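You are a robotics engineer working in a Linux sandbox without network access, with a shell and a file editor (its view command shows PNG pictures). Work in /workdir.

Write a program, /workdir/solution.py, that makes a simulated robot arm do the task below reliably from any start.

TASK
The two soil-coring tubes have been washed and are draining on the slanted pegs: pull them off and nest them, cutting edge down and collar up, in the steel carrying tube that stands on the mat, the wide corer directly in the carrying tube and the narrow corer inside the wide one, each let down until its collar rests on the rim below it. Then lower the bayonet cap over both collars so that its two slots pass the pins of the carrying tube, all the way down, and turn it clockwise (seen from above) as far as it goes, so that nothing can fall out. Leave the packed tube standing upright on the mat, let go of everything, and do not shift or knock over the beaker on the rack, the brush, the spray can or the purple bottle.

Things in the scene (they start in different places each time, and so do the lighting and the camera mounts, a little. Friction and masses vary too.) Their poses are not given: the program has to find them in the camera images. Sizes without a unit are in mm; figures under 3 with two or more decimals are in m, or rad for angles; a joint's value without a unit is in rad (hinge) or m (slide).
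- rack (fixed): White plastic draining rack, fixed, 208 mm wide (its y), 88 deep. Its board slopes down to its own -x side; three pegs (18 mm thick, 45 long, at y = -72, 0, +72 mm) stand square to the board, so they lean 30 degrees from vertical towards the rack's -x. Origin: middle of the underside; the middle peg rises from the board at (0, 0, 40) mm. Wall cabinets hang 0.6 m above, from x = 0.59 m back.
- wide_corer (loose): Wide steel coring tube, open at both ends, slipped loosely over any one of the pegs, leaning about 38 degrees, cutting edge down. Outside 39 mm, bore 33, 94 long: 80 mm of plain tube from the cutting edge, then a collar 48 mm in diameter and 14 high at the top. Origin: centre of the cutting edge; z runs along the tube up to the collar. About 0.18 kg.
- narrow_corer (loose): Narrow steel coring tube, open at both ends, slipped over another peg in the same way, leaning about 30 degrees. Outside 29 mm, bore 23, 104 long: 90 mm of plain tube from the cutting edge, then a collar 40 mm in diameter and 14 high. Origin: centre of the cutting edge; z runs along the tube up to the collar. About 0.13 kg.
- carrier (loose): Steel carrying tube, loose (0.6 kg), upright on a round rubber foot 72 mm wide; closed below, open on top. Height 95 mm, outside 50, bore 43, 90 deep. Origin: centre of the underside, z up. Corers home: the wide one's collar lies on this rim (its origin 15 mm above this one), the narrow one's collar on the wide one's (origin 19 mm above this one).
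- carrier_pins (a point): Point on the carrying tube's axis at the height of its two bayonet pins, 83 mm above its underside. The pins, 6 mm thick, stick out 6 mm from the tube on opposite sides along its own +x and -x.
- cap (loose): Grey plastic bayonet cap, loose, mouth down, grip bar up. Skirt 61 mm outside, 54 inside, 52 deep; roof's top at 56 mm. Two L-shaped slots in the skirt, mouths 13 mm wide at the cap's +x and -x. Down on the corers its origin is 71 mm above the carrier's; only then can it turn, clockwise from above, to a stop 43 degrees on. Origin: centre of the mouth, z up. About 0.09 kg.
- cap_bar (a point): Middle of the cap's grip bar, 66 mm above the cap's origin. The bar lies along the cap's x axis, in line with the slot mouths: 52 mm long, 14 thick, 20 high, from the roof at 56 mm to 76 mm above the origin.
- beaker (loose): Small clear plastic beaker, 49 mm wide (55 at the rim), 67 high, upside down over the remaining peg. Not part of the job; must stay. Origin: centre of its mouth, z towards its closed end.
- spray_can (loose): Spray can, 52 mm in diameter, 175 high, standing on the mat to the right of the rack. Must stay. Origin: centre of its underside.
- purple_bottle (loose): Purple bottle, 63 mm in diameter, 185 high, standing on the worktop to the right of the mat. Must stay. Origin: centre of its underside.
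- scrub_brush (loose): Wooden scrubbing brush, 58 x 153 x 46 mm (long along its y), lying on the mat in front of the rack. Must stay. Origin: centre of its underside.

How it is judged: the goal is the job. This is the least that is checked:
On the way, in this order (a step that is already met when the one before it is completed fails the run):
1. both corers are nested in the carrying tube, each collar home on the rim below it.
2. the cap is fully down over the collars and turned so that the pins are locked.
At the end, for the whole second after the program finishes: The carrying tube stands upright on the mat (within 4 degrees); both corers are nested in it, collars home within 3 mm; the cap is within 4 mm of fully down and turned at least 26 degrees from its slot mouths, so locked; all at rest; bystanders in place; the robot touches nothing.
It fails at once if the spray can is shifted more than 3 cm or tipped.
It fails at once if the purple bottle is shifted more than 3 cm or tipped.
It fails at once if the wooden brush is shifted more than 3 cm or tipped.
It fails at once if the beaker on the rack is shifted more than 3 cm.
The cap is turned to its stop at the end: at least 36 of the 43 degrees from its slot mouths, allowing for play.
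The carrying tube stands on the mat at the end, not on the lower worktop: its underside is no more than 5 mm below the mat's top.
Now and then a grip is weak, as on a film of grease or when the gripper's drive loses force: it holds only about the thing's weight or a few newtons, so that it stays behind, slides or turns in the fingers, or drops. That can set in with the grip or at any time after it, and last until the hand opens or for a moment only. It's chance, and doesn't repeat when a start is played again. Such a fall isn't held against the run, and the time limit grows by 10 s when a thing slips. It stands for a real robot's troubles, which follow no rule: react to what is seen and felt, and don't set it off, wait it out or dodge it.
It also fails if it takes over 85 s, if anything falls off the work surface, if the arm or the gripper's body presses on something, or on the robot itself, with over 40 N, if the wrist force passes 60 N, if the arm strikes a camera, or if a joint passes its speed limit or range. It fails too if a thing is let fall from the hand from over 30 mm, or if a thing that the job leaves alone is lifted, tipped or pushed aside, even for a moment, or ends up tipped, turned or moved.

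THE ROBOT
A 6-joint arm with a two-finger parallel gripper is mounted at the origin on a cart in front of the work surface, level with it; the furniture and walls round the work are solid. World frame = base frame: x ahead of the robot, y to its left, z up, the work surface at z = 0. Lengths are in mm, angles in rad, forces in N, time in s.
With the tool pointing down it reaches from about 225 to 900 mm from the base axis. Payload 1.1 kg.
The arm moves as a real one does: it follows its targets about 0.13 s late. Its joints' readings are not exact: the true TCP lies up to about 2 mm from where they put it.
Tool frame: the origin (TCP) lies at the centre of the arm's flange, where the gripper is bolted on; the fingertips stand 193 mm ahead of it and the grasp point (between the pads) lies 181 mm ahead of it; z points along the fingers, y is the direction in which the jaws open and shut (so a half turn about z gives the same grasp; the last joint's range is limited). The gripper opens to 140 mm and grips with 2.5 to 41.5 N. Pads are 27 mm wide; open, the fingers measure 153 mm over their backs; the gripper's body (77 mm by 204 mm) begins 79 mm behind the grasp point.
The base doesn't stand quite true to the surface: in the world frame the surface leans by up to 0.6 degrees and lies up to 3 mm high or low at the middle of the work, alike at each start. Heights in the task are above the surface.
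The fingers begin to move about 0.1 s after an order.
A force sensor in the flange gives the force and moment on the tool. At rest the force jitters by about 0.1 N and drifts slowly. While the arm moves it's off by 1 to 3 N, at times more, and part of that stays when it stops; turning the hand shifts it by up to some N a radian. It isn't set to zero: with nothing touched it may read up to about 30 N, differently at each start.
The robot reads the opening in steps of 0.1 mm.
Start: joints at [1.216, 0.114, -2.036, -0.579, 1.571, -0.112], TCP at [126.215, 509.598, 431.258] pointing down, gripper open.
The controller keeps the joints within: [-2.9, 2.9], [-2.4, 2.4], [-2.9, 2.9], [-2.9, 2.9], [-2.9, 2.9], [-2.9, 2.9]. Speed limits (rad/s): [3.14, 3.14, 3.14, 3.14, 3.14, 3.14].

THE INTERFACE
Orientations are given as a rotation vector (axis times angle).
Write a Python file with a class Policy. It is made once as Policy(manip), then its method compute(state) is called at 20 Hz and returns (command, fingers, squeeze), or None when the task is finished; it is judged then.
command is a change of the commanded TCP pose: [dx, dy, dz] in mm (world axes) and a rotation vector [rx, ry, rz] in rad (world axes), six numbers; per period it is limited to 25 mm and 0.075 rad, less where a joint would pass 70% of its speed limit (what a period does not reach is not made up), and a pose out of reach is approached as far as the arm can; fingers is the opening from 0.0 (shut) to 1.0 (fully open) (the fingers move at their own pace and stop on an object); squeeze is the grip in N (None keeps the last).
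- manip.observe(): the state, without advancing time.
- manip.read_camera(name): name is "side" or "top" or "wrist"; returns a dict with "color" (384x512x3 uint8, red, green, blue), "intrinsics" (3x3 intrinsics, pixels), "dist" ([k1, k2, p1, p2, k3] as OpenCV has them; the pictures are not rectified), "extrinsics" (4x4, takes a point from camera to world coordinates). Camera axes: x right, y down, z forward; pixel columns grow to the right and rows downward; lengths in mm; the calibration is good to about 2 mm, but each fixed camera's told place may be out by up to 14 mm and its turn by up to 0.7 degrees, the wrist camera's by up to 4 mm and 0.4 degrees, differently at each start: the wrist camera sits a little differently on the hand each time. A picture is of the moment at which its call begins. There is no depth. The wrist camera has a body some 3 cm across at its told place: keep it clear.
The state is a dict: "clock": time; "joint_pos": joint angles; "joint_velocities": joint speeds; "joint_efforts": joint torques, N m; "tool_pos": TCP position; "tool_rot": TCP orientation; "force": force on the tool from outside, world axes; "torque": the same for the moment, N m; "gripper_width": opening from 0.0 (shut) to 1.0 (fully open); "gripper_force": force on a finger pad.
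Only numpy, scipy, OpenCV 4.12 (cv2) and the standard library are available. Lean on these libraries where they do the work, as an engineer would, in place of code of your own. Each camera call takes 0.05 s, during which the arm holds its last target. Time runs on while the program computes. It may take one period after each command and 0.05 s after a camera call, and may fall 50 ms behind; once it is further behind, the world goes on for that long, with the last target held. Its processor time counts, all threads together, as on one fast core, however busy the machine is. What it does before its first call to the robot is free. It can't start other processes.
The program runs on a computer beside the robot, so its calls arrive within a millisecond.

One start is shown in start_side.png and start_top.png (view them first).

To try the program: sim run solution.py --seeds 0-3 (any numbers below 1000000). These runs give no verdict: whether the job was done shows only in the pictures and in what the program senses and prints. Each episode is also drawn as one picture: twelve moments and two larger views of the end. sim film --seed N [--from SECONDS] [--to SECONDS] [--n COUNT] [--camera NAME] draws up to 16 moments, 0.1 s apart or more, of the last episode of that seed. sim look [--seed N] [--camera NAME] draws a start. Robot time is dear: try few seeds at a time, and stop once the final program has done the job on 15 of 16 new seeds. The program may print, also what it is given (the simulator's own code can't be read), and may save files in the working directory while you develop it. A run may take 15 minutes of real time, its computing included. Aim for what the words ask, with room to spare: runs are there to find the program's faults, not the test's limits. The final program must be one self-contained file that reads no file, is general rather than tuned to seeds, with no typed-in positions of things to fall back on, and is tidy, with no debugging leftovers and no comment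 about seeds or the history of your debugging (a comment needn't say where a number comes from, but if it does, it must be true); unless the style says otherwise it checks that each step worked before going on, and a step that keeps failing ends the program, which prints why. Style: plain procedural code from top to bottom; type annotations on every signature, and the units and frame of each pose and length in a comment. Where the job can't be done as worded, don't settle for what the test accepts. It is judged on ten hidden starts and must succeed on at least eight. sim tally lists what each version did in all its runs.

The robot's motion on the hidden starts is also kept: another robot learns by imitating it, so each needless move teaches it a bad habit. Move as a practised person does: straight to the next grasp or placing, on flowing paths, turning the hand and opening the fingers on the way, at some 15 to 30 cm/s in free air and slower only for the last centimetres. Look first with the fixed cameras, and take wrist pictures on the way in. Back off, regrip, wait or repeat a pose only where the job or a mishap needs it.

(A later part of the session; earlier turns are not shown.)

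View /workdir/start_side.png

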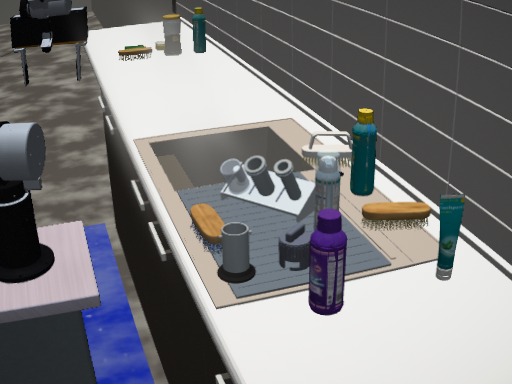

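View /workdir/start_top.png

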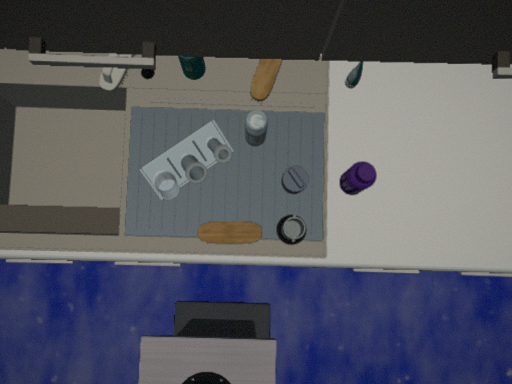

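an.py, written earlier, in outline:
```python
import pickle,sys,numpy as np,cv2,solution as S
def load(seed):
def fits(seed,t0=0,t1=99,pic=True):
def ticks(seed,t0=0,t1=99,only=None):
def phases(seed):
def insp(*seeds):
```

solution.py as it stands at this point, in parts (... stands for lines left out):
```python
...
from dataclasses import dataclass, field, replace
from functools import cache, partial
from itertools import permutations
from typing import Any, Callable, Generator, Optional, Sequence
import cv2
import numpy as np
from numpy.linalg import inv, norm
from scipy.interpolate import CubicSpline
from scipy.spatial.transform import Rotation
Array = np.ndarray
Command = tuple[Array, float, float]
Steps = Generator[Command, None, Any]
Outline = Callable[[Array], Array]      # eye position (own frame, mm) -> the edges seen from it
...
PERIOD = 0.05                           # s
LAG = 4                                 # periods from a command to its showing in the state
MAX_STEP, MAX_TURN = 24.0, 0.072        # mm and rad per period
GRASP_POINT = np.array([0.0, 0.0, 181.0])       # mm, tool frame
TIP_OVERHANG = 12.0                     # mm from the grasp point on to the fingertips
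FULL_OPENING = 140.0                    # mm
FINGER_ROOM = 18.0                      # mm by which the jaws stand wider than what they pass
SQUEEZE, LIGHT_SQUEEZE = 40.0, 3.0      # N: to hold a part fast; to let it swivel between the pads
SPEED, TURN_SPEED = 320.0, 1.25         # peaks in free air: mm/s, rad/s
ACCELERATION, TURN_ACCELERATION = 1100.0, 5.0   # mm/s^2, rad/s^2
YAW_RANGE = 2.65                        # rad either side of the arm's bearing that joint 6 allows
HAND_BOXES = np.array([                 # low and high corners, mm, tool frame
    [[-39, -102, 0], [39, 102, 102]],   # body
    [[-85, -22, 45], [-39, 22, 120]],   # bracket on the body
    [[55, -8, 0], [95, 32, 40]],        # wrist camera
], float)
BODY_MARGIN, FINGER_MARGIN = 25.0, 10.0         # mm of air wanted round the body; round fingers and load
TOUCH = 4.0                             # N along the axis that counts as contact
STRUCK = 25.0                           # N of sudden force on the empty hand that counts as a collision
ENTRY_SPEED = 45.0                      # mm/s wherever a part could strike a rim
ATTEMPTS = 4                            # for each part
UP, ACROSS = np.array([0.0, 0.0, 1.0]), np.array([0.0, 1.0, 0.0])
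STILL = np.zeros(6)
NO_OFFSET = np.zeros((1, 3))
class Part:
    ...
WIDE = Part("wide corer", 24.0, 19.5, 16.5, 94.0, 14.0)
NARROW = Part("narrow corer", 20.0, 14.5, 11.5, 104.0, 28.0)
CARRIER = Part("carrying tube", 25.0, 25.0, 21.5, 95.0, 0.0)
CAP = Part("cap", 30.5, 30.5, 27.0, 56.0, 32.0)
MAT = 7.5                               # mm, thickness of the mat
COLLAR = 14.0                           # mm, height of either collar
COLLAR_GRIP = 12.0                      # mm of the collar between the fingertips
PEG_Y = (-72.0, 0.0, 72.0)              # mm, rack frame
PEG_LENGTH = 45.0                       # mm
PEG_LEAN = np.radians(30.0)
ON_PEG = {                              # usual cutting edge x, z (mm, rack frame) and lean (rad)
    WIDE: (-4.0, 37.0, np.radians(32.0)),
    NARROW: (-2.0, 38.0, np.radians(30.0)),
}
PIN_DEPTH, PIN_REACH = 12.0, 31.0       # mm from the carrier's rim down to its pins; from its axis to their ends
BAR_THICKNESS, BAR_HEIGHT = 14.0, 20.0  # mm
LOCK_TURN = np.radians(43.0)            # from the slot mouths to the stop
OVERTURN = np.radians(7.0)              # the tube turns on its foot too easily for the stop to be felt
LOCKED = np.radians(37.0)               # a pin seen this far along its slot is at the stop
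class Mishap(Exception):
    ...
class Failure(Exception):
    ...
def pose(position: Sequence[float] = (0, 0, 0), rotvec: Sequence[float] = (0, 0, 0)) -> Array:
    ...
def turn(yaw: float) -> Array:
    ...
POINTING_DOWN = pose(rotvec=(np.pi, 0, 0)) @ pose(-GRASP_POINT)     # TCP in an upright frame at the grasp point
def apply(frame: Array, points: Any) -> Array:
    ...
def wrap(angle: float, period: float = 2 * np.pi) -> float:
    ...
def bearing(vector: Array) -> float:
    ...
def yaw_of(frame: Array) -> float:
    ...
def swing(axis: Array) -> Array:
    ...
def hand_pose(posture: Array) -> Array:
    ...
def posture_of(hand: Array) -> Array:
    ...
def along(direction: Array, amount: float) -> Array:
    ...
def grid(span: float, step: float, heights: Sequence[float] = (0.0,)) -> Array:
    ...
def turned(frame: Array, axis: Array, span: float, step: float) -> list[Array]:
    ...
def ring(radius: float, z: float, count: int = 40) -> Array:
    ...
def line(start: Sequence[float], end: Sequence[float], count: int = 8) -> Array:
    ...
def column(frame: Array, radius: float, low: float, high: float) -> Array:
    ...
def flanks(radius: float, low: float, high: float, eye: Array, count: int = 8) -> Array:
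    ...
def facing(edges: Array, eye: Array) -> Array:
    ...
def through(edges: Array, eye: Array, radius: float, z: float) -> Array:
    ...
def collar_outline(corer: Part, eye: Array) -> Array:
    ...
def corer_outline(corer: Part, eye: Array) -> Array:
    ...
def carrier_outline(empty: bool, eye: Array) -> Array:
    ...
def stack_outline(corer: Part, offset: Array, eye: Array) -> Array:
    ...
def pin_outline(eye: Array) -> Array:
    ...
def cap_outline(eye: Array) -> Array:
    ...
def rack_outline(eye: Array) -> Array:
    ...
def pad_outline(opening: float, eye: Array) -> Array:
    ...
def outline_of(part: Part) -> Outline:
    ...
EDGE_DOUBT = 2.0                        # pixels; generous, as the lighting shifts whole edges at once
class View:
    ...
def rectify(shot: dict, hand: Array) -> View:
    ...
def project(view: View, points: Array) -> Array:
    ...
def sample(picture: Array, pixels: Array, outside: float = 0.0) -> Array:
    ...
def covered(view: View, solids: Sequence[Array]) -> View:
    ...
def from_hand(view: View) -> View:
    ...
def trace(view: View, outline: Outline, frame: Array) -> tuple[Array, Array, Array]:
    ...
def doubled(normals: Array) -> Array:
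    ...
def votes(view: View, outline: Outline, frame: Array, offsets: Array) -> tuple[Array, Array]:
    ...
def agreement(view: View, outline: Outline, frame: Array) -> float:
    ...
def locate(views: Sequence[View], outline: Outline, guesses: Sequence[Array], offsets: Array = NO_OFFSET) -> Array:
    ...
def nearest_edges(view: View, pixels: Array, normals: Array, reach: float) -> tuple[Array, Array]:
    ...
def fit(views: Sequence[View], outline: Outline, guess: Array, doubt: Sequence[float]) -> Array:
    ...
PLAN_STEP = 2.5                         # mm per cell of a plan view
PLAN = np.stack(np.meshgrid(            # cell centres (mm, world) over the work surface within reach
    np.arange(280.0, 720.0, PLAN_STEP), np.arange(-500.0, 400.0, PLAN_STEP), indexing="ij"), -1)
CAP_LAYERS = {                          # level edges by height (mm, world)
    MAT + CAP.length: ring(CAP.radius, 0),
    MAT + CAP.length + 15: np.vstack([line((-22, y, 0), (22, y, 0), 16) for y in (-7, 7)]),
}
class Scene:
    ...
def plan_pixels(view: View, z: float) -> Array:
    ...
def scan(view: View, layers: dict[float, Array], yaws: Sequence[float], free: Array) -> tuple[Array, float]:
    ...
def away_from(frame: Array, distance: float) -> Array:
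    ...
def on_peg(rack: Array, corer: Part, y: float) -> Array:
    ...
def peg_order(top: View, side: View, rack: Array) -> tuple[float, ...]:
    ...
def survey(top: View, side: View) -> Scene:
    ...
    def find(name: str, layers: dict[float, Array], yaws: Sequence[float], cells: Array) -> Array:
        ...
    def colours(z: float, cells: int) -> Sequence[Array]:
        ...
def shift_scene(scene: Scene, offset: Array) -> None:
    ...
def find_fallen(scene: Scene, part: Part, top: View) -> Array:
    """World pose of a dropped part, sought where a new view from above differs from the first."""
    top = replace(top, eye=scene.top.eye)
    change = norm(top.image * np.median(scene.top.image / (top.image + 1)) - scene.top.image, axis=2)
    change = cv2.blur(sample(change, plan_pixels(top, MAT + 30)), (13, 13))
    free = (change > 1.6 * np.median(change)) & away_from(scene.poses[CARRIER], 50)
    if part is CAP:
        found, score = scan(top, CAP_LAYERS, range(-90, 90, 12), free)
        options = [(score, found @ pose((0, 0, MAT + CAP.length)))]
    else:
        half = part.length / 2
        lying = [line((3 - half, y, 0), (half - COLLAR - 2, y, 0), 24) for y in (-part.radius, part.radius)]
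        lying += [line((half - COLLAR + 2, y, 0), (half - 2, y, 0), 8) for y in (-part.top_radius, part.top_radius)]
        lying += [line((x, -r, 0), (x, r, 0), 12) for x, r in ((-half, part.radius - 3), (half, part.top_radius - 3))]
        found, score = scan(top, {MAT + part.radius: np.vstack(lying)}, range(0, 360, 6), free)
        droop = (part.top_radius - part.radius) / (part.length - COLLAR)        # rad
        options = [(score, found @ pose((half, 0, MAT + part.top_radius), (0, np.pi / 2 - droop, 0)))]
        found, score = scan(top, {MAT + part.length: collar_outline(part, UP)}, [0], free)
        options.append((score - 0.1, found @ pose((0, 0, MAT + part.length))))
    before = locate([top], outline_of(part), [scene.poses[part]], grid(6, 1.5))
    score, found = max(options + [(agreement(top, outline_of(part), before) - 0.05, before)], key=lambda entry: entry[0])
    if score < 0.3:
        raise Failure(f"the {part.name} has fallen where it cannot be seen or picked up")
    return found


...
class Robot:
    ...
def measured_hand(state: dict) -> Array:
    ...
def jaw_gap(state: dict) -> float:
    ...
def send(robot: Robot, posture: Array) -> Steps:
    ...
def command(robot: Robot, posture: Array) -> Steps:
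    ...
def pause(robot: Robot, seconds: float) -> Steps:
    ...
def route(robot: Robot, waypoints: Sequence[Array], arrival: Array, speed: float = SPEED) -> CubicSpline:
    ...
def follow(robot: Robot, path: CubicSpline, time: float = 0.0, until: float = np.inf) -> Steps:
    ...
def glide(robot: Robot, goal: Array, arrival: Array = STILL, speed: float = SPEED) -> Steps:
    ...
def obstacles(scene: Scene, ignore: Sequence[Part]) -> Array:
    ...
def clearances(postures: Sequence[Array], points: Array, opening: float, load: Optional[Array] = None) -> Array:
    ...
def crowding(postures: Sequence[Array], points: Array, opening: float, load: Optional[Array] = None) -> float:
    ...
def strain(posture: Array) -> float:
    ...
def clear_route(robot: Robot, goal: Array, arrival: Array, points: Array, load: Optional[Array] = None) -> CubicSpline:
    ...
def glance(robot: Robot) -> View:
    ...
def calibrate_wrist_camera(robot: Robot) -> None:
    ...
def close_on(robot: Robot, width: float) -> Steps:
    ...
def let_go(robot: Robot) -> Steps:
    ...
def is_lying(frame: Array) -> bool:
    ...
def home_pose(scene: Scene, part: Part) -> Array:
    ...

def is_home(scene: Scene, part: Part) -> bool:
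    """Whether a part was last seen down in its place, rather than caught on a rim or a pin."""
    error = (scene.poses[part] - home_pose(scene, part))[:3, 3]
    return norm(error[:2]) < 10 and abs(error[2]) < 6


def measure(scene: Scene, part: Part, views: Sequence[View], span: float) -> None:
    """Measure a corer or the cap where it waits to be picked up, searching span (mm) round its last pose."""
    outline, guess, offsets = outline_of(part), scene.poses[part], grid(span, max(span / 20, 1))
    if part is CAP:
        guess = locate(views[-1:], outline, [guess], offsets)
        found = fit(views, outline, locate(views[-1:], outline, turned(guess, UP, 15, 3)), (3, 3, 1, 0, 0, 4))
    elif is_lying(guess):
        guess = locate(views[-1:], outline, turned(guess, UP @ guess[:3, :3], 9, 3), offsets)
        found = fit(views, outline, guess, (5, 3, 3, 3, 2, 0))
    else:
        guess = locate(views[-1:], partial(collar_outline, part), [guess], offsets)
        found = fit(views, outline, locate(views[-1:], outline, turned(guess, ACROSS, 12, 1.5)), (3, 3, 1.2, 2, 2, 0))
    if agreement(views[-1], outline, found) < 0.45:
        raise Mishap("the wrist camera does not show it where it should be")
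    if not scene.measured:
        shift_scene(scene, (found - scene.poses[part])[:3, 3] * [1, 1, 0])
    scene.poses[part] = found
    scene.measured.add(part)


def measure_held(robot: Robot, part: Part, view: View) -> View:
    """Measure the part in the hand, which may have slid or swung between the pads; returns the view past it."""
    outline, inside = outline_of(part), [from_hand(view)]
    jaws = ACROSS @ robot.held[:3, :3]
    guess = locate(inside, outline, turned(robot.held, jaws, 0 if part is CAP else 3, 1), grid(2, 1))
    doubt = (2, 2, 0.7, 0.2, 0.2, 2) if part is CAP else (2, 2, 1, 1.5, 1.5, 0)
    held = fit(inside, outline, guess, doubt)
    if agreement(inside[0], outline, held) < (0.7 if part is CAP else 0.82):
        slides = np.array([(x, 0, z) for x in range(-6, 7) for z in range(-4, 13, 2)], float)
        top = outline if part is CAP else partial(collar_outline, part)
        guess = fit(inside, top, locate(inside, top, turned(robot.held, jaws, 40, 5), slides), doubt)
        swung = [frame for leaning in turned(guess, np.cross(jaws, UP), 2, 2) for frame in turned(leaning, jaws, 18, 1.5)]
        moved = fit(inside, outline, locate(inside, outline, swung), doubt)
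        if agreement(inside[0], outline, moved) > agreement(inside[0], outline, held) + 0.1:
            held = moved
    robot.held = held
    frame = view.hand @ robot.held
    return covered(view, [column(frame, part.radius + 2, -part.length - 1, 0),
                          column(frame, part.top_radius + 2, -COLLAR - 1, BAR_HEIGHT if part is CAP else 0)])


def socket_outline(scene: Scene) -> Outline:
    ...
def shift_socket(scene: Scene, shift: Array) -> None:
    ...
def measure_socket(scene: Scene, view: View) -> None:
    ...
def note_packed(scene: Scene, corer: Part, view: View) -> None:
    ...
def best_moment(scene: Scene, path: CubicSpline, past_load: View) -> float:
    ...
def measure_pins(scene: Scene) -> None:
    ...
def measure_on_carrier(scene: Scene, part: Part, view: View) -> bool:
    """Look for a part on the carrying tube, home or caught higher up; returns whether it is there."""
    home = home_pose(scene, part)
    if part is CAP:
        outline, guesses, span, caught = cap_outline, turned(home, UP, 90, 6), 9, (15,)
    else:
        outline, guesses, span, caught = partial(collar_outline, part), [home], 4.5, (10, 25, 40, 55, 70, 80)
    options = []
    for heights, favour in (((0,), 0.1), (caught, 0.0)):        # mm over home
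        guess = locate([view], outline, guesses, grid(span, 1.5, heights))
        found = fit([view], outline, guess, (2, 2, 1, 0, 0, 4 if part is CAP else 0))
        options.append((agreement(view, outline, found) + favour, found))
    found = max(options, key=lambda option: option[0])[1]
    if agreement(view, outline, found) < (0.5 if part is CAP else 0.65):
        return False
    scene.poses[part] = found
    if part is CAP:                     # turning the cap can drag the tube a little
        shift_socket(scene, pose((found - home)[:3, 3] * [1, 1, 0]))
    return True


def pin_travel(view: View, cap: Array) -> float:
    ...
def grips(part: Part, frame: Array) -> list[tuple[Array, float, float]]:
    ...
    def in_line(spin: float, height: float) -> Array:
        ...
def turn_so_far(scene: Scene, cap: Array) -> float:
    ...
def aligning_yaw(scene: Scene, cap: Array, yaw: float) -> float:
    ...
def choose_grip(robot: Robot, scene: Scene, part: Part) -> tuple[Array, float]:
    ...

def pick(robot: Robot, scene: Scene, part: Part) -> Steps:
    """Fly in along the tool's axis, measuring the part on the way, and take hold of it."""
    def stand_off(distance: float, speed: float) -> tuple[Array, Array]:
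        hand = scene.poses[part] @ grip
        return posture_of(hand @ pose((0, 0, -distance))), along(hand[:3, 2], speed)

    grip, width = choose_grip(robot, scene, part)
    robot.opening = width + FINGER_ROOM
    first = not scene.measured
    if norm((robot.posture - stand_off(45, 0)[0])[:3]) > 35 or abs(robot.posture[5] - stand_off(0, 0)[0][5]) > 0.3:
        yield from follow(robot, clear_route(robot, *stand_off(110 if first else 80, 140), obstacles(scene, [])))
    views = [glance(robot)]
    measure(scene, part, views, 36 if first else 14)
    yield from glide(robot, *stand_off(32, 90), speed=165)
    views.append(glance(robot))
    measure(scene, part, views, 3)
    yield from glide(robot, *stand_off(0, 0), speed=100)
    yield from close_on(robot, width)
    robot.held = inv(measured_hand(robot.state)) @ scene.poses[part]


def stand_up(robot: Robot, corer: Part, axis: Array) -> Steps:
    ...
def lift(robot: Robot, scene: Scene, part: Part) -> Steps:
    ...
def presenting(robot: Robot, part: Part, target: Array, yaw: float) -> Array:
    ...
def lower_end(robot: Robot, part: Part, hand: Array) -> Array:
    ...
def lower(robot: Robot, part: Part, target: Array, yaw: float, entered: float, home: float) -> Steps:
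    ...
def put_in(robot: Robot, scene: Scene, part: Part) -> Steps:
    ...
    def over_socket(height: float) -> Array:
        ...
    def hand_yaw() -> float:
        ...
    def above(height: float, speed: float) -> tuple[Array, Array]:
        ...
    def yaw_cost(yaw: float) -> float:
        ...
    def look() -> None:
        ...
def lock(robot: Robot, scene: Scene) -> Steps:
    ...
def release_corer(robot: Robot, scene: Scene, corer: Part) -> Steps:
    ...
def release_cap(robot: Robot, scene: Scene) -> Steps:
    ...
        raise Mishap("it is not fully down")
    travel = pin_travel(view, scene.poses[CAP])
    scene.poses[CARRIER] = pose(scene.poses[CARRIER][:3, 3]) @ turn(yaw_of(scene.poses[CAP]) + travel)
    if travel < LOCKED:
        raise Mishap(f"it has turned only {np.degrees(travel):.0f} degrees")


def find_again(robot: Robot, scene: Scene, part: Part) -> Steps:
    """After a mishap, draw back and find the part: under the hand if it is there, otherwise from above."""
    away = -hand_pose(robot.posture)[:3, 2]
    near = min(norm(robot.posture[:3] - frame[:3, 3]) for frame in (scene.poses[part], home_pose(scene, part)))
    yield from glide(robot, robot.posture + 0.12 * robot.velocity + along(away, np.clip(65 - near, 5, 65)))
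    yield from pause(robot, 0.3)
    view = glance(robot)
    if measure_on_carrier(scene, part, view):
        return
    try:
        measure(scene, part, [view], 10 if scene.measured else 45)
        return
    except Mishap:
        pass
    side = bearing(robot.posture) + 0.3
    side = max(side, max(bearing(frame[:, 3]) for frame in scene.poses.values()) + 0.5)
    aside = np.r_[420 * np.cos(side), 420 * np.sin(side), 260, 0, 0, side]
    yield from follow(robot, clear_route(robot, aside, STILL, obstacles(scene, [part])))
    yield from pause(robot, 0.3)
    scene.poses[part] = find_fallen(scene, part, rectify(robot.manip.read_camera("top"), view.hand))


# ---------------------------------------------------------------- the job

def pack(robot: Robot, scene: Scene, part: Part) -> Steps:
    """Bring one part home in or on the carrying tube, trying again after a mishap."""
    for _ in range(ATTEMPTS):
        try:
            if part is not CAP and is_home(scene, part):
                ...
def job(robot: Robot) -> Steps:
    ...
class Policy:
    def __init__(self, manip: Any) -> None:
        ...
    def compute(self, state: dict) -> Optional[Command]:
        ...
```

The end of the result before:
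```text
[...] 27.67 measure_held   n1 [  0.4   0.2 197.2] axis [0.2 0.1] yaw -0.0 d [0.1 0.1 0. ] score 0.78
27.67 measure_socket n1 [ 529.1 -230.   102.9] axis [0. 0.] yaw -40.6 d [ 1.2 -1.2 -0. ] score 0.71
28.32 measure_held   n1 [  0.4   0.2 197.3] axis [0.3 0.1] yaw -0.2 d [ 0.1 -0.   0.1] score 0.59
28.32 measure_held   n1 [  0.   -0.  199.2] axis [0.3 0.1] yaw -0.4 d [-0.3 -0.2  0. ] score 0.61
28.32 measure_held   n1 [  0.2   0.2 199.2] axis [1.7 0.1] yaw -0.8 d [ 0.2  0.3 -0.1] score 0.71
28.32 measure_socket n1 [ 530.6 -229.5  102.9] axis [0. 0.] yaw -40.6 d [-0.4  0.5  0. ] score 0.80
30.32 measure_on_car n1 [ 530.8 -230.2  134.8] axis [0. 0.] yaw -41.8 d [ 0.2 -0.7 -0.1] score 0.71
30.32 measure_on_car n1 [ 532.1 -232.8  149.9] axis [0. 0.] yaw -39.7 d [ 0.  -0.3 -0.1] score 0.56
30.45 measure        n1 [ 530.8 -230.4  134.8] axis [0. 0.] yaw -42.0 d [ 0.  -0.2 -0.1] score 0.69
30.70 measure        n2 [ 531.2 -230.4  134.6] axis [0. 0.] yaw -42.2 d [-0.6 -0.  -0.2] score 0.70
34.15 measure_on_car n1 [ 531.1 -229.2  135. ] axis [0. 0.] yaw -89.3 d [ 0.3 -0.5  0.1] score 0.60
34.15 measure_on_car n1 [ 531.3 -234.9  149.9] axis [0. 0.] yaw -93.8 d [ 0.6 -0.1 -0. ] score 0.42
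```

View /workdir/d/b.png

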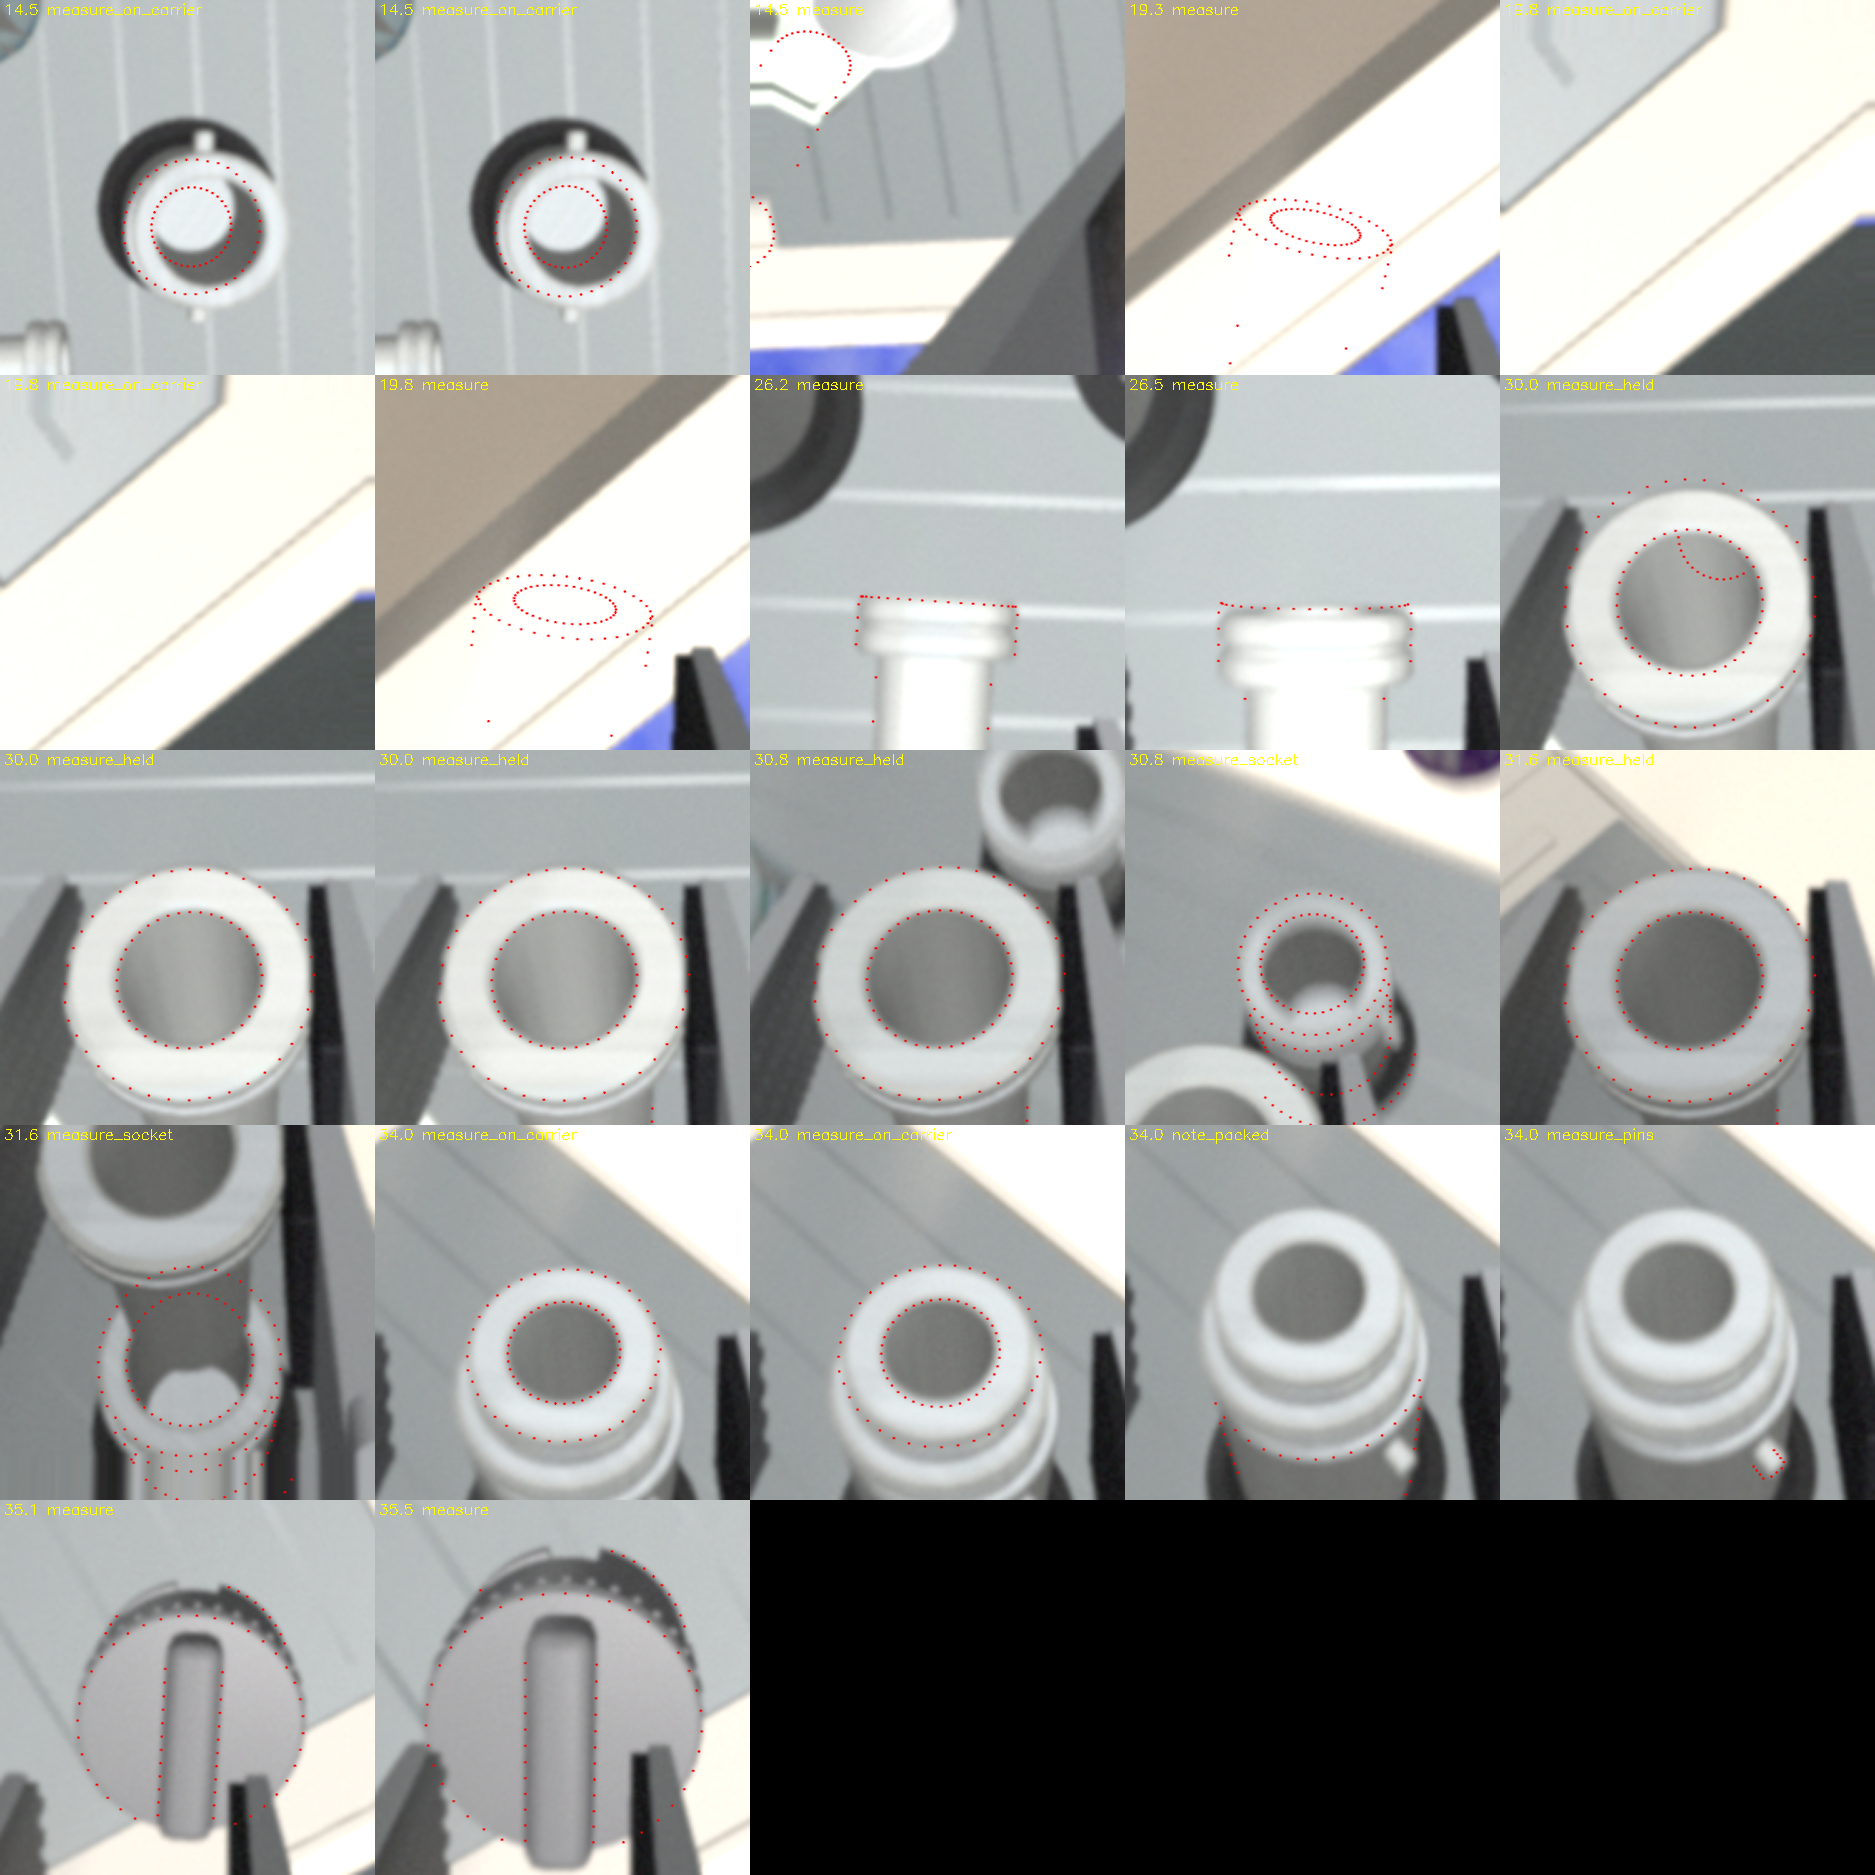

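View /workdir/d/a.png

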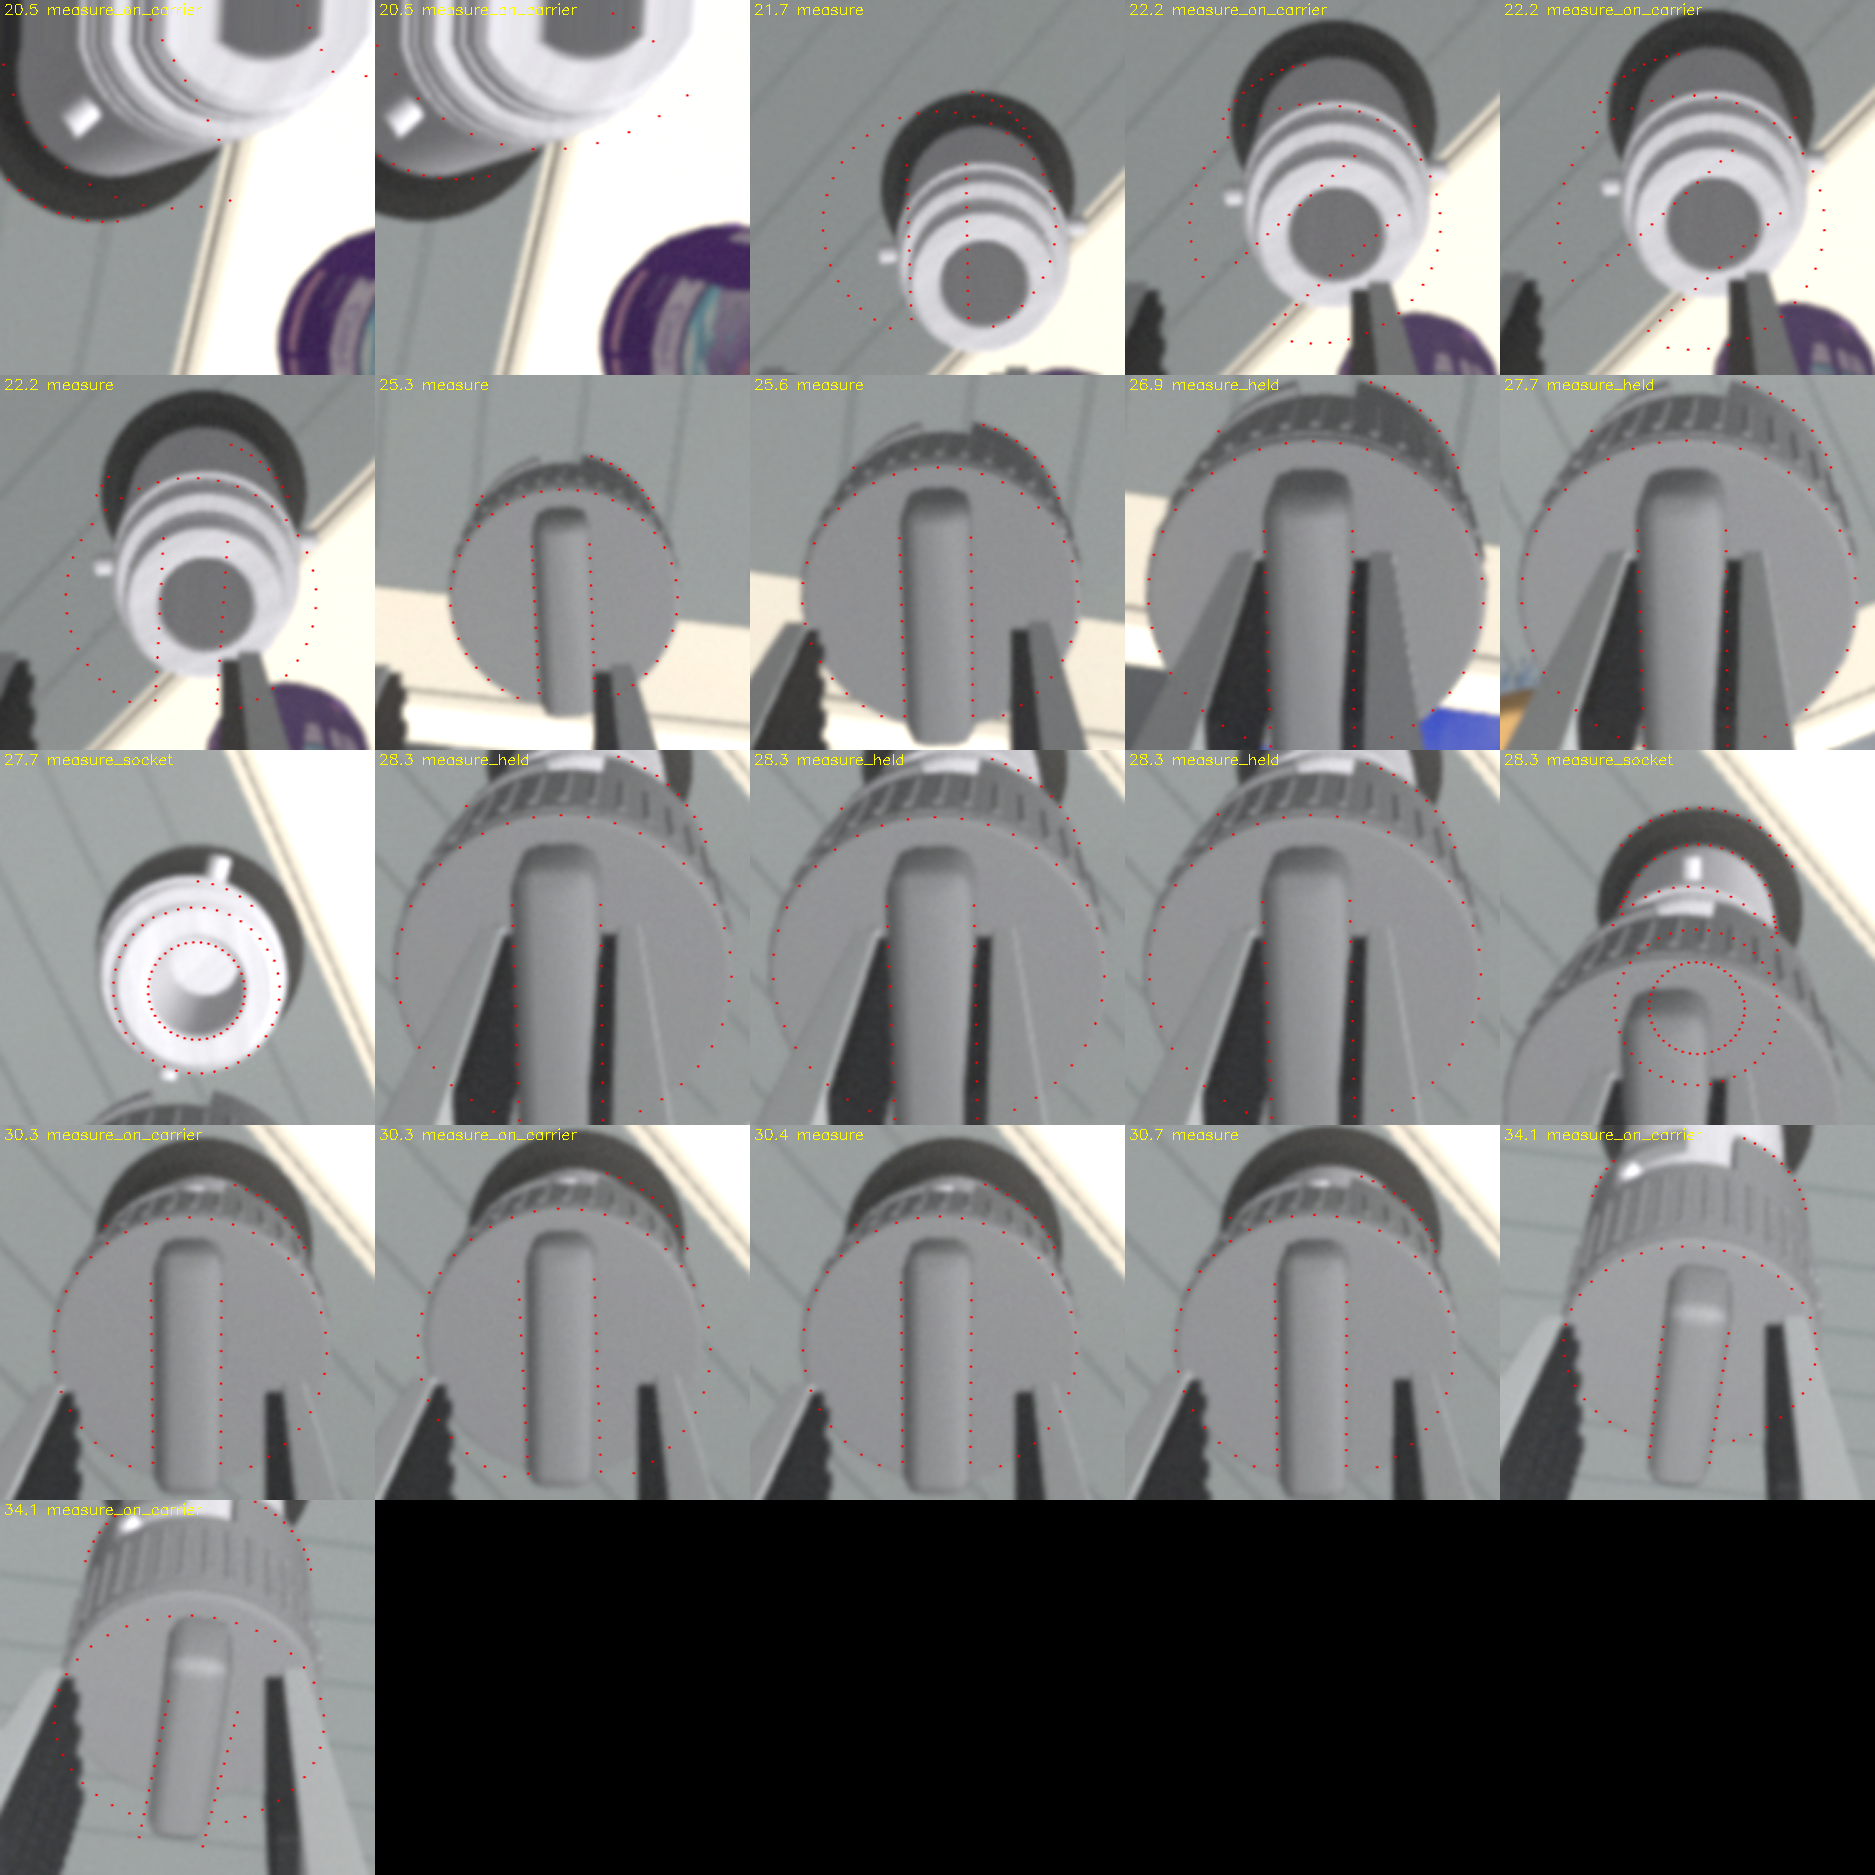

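```bash
cd /workdir && python3 - <<'P'
s=open('solution.py').read()
def rep(a,b):
    global s
    assert s.count(a)==1,(s.count(a),a)
    s=s.replace(a,b)
rep('''    free = (change > 1.6 * np.median(change)) & away_from(scene.poses[CARRIER], 50)
''','''    right_of_arm = np.arctan2(PLAN[..., 1], PLAN[..., 0]) < bearing(top.hand[:, 3]) - 0.35
    free = (change > 1.6 * np.median(change)) & right_of_arm & away_from(scene.poses[CARRIER], 50)
''')
a=s.index('def find_again');b=s.index('# ---------------------------------------------------------------- the job')
s=s[:a]+'''def find_again(robot: Robot, scene: Scene, part: Part) -> Steps:
    """After a mishap, draw back and find the part: under the hand if it is there, otherwise from above."""
    away = -hand_pose(robot.posture)[:3, 2]
    to_last, to_home = (norm(robot.posture[:3] - frame[:3, 3]) for frame in (scene.poses[part], home_pose(scene, part)))
    back = np.clip(65 - min(to_last, to_home), 5, 65)           # mm
    yield from glide(robot, robot.posture + 0.12 * robot.velocity + along(away, back))
    yield from pause(robot, 0.3)
    view = glance(robot)
    if (measure_on_carrier(scene, part, view) if to_home < to_last + 20
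            else measure(scene, part, [view], 14 if scene.measured else 45)):
        return
    side = max(bearing(robot.posture) + 0.3, max(bearing(frame[:, 3]) for frame in scene.poses.values()) + 0.5)
    aside = np.r_[420 * np.cos(side), 420 * np.sin(side), 260, 0, 0, side]
    yield from follow(robot, clear_route(robot, aside, STILL, obstacles(scene, [part])))
    yield from pause(robot, 0.3)
    scene.poses[part] = find_fallen(scene, part, rectify(robot.manip.read_camera("top"), measured_hand(robot.state)))


'''+s[b:]
rep('''span: float) -> None:
    """Measure a corer or the cap where it waits to be picked up, searching span (mm) round its last pose."""''','''span: float) -> bool:
    """Look for a part waiting to be picked up, within span (mm) of its last pose; returns whether it is there."""''')
rep('''        raise Mishap("the wrist camera does not show it where it should be")
    if not scene.measured:''','''        return False
    if not scene.measured:''')
rep('''    scene.measured.add(part)

''','''    scene.measured.add(part)
    return True

''')
rep('''    grip, width = choose_grip(robot, scene, part)
    robot.opening = width + FINGER_ROOM
    first = not scene.measured
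''','''    def look(span: float) -> None:
        views.append(glance(robot))
        if not measure(scene, part, views, span):
            raise Mishap("the wrist camera does not show it where it should be")

    grip, width = choose_grip(robot, scene, part)
    robot.opening = width + FINGER_ROOM
    first, views = not scene.measured, []
''')
rep('''    views = [glance(robot)]
    measure(scene, part, views, 36 if first else 14)
''','''    look(36 if first else 14)
''')
rep('''    views.append(glance(robot))
    measure(scene, part, views, 3)
''','''    look(3)
''')
rep("agreement(inside[0], outline, held) + 0.1:","agreement(inside[0], outline, held) + (0.2 if part is CAP else 0.1):")
open('solution.py','w').write(s)
P
python3 - <<'P'
import an,numpy as np
from solution import *
L=an.load(19);shots=[l for l in L if l[0]=='shot']
sc=survey(*[rectify(s[2],s[3]) for s in shots[:2]])
for s in shots[2:]:
    if np.array(s[2]['extrinsics'])[2,3]>1000: print(find_fallen(sc,NARROW,rectify(s[2],measured_hand(s[4])))[:3,2:].T)
T=[l for l in an.load(20) if l[0]=='tick'];F=np.array([l[1]['force'] for l in T]);i=np.linalg.norm(F-F[0],axis=1).argmax();print(T[i][1]['clock'],T[i][4])
P
python3 an.py ticks 20 19.1 19.9;python3 an.py ticks 20 30.9 33 | awk 'NR%2'
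```

```text
[[  -0.    -1.     0.1]
 [ 490.  -102.    27.5]]
[[  -0.    -1.     0.1]
 [ 490.  -102.    27.5]]
29.5167 ['job', 'job', 'pack', 'pack', 'find_again', 'glide', 'follow', 'command', 'send']
19.14 [ 403.8 -180.1   82.8] [-0.  -0.1  8.2] cmd- [-0.7  0.1 -4.5] F [20.7 -4.9  3.5] M [-14.1 -19.9  43.8] w 32.0 g 0 pack/pack/pick/close_on/pause/command 0
19.19 [ 403.7 -179.9   80.8] [ 0.  -0.1  8.2] cmd- [-0.5 -0.1 -2.5] F [20.6 -4.9  3.1] M [-13.8 -20.5  45.4] w 32.0 g 0 pack/pack/pick/close_on/pause/command 0
19.24 [ 403.6 -179.9   79.8] [ 0.  -0.1  8.2] cmd- [-0.5 -0.1 -1.5] F [20.5 -4.7  2.9] M [-12.3 -20.9  43.9] w 32.0 g 0 pack/pack/pick/close_on/pause/command 0
19.29 [ 403.7 -179.9   79.6] [-0.  -0.1  8.2] cmd- [-0.6 -0.1 -1.3] F [19.9 -4.5  3.5] M [-13.1 -21.8  44.9] w 27.3 g 0 pack/pack/pick/close_on/pause/command 0
19.34 [ 403.8 -180.    79.7] [-0.  -0.1  8.2] cmd- [-0.7  0.  -1.4] F [20.1 -4.8  3.9] M [-13.9 -20.5  45.2] w 18.4 g 0 pack/pack/pick/close_on/pause/command 0
19.39 [ 403.9 -180.    79.7] [-0.  -0.2  8.2] cmd- [-0.8  0.  -1.4] F [20.2 -4.7  3.1] M [-10.9 -19.3  45.1] w 13.9 g 40 pack/pack/pick/close_on/pause/command 0
19.44 [ 403.9 -180.    79.7] [-0.  -0.2  8.2] cmd- [-0.8  0.  -0.3] F [20.5 -4.8  3.6] M [-13.  -20.7  44.1] w 13.9 g 40 pack/pack/lift/glide/follow/command 1
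19.49 [ 403.9 -180.    79.7] [-0.  -0.2  8.2] cmd- [-0.8  0.   2.8] F [20.4 -4.5  3.6] M [-14.2 -22.2  44.9] w 13.9 g 40 pack/pack/lift/glide/follow/command 0
19.54 [ 403.9 -180.    79.7] [-0.  -0.2  8.2] cmd- [-0.8  0.   7.5] F [20.4 -4.9  3. ] M [-14.6 -23.3  44.2] w 13.9 g 40 pack/pack/lift/glide/follow/command 0
19.59 [ 403.4 -179.7   80. ] [ 0.  -0.1  8.2] cmd- [-0.3 -0.3 13.5] F [21.3 -4.9  2.7] M [-14.5 -23.2  44.6] w 14.0 g 13 pack/pack/lift/glide/follow/command 0
19.64 [ 402.4 -179.1   81.4] [0.1 0.1 8.2] cmd- [ 0.7 -0.9 19.5] F [20.5 -4.9  1.9] M [-13.6 -20.1  45.1] w 14.0 g 4 pack/pack/lift/glide/follow/command 0
19.69 [ 402.  -178.8   84.9] [0.2 0.2 8.2] cmd- [ 1.2 -1.2 24.2] F [20.4 -4.5  1.8] M [-15.3 -20.7  44.9] w 14.0 g 3 pack/pack/lift/glide/follow/command 0
19.74 [ 402.  -178.8   90.3] [0.2 0.2 8.2] cmd- [ 1.1 -1.2 27.5] F [20.2 -4.6  1.9] M [-10.5 -20.8  44.3] w 14.0 g 3 pack/pack/lift/glide/follow/command 0
19.79 [ 402.2 -179.    97.1] [0.2 0.1 8.2] cmd- [ 0.9 -1.  29.7] F [21.1 -5.2  3.1] M [-14.1 -19.9  43.6] w 8.4 g 0 pack/pack/lift/glide/follow/command 0
19.84 [ 402.5 -179.1  104.9] [0.1 0.1 8.2] cmd- [ 0.6 -0.9 30.4] F [20.6 -4.6  4. ] M [-12.5 -20.6  44.7] w 2.9 g 0 pack/pack/find_again/glide/follow/command 2
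19.89 [ 402.7 -179.3  113.4] [0.1 0.  8.2] cmd- [ 0.4 -0.7 29. ] F [20.1 -4.8  4.1] M [-12.4 -20.9  44.9] w 1.0 g 0 pack/pack/find_again/glide/follow/command 0
30.90 [ 531.9 -230.9  167.9] [ -0.1  -0.1 -42.1] cmd- [ -0.7   0.4 -15.4] F [21.  -8.6  3.5] M [-13.5 -16.3  36.4] w 32.0 g 0 pack/pack/pick/glide/follow/command 0
31.00 [ 531.2 -230.4  157.9] [ -0.    0.  -42.2] cmd- [ 0.1  0.  -8.3] F [20.6 -7.3  3. ] M [-13.3 -15.3  36.3] w 32.0 g 0 pack/pack/pick/glide/follow/command 0
31.10 [ 531.1 -230.4  152. ] [ -0.    0.  -42.2] cmd- [ 0.1 -0.  -2.4] F [20.6 -7.8  2.7] M [-14.4 -15.5  36.5] w 32.0 g 0 pack/pack/pick/close_on/pause/command 0
31.20 [ 531.3 -230.5  150.3] [ -0.1  -0.  -42.3] cmd- [-0.1  0.1 -0.7] F [20.3 -7.6  3. ] M [-14.7 -14.5  36.1] w 32.0 g 0 pack/pack/pick/close_on/pause/command 0
31.30 [ 531.6 -230.7  150.5] [ -0.1  -0.1 -42.3] cmd- [-0.4  0.2 -0.9] F [20.5 -8.1  3.6] M [-14.8 -16.1  36.5] w 18.4 g 0 pack/pack/pick/close_on/pause/command 0
31.40 [ 531.7 -230.7  150.5] [ -0.1  -0.1 -42.3] cmd- [-0.4  0.2 -0.9] F [20.4 -8.   3.4] M [-13.5 -16.4  37.5] w 13.9 g 40 pack/pack/lock/command 2
31.50 [ 531.7 -230.6  150.5] [ -0.1  -0.1 -42.3] cmd- [-0.4  0.2 -0.9] F [20.4 -8.1  3.9] M [-10.6 -13.5  37.1] w 13.9 g 40 pack/pack/lock/command 0
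31.60 [ 531.6 -230.6  150.5] [ -0.1  -0.1 -43.1] cmd- [-0.4  0.2 -0.9] F [19.9 -7.7  3.9] M [ -7.6 -14.1  37.6] w 13.9 g 40 pack/pack/lock/command 0
31.70 [ 531.6 -230.6  150.5] [ -0.1  -0.1 -44.9] cmd- [-0.4  0.2 -0.9] F [20.4 -7.4  4.3] M [ -8.1 -12.2  36. ] w 13.9 g 40 pack/pack/lock/command 0
31.80 [ 531.6 -230.6  150.5] [ -0.1  -0.1 -47.8] cmd- [-0.5  0.1 -0.9] F [20.4 -7.7  3.6] M [ -7.8 -12.5  36.3] w 13.9 g 40 pack/pack/lock/command 0
31.90 [ 531.6 -230.6  150.5] [ -0.1  -0.1 -51.7] cmd- [-0.5  0.1 -0.9] F [20.1 -8.3  4. ] M [ -8.5 -11.3  33.4] w 13.9 g 40 pack/pack/lock/command 0
32.00 [ 531.6 -230.6  150.5] [ -0.1  -0.1 -56.2] cmd- [-0.5  0.1 -0.9] F [19.9 -8.1  3.4] M [ -7.3 -11.9  30.5] w 13.9 g 40 pack/pack/lock/command 0
32.10 [ 531.6 -230.6  150.5] [ -0.1  -0.1 -61.2] cmd- [-0.6  0.  -0.9] F [20.  -7.7  3.4] M [ -8.  -11.5  27.6] w 13.9 g 40 pack/pack/lock/command 0
32.20 [ 531.6 -230.6  150.5] [ -0.1  -0.1 -66.5] cmd- [-0.6  0.  -0.9] F [19.5 -9.6  4.3] M [-8.  -9.1 23.5] w 13.9 g 40 pack/pack/lock/command 0
32.30 [ 531.6 -230.7  150.5] [ -0.1  -0.1 -71.7] cmd- [-0.6  0.  -0.9] F [19.8 -9.   3.9] M [ -7.5 -11.1  20.6] w 13.9 g 40 pack/pack/lock/command 0
32.40 [ 531.6 -230.7  150.5] [ -0.1  -0.1 -76.7] cmd- [-0.7  0.1 -0.9] F [19.1 -9.3  4. ] M [-7.6 -9.6 17.6] w 13.9 g 40 pack/pack/lock/command 0
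32.50 [ 531.6 -230.7  150.5] [ -0.1  -0.1 -81.3] cmd- [-0.7  0.1 -0.9] F [18.8 -9.   5.6] M [-6.5 -7.8 14.6] w 13.9 g 40 pack/pack/lock/command 0
32.60 [ 531.7 -230.6  150.5] [ -0.1  -0.1 -85.1] cmd- [-0.8 -0.1 -0.9] F [19.8 -8.9  3.7] M [ 12.4 -28.9  15.7] w 13.9 g 40 pack/pack/lock/command 0
32.70 [ 531.6 -230.6  150.5] [ -0.1  -0.1 -88. ] cmd- [-0.7 -0.  -0.9] F [18.5 -9.2  4.4] M [ -0.5 -18.9  16.1] w 13.9 g 40 pack/pack/lock/command 1
32.80 [ 531.6 -230.7  150.5] [ -0.1  -0.1 -89.7] cmd- [-0.7  0.  -0.9] F [18.7 -9.6  4. ] M [ -1.8 -17.2  14.1] w 13.9 g 40 pack/pack/lock/pause/command 0
32.90 [ 531.6 -230.7  150.5] [ -0.1  -0.1 -90.4] cmd- [-0.7  0.1 -0.9] F [ 19.1 -10.    4.5] M [ -1.3 -21.6  14.4] w 13.9 g 40 pack/pack/release_cap/let_go/pause/command 0
33.00 [ 531.2 -230.8  150.3] [ -0.1  -0.  -90.6] cmd- [-0.3  0.1  0.4] F [ 18.7 -10.1   2.7] M [-11.8 -12.8   7.4] w 18.6 g 0 pack/pack/release_cap/glide/follow/command 3
```

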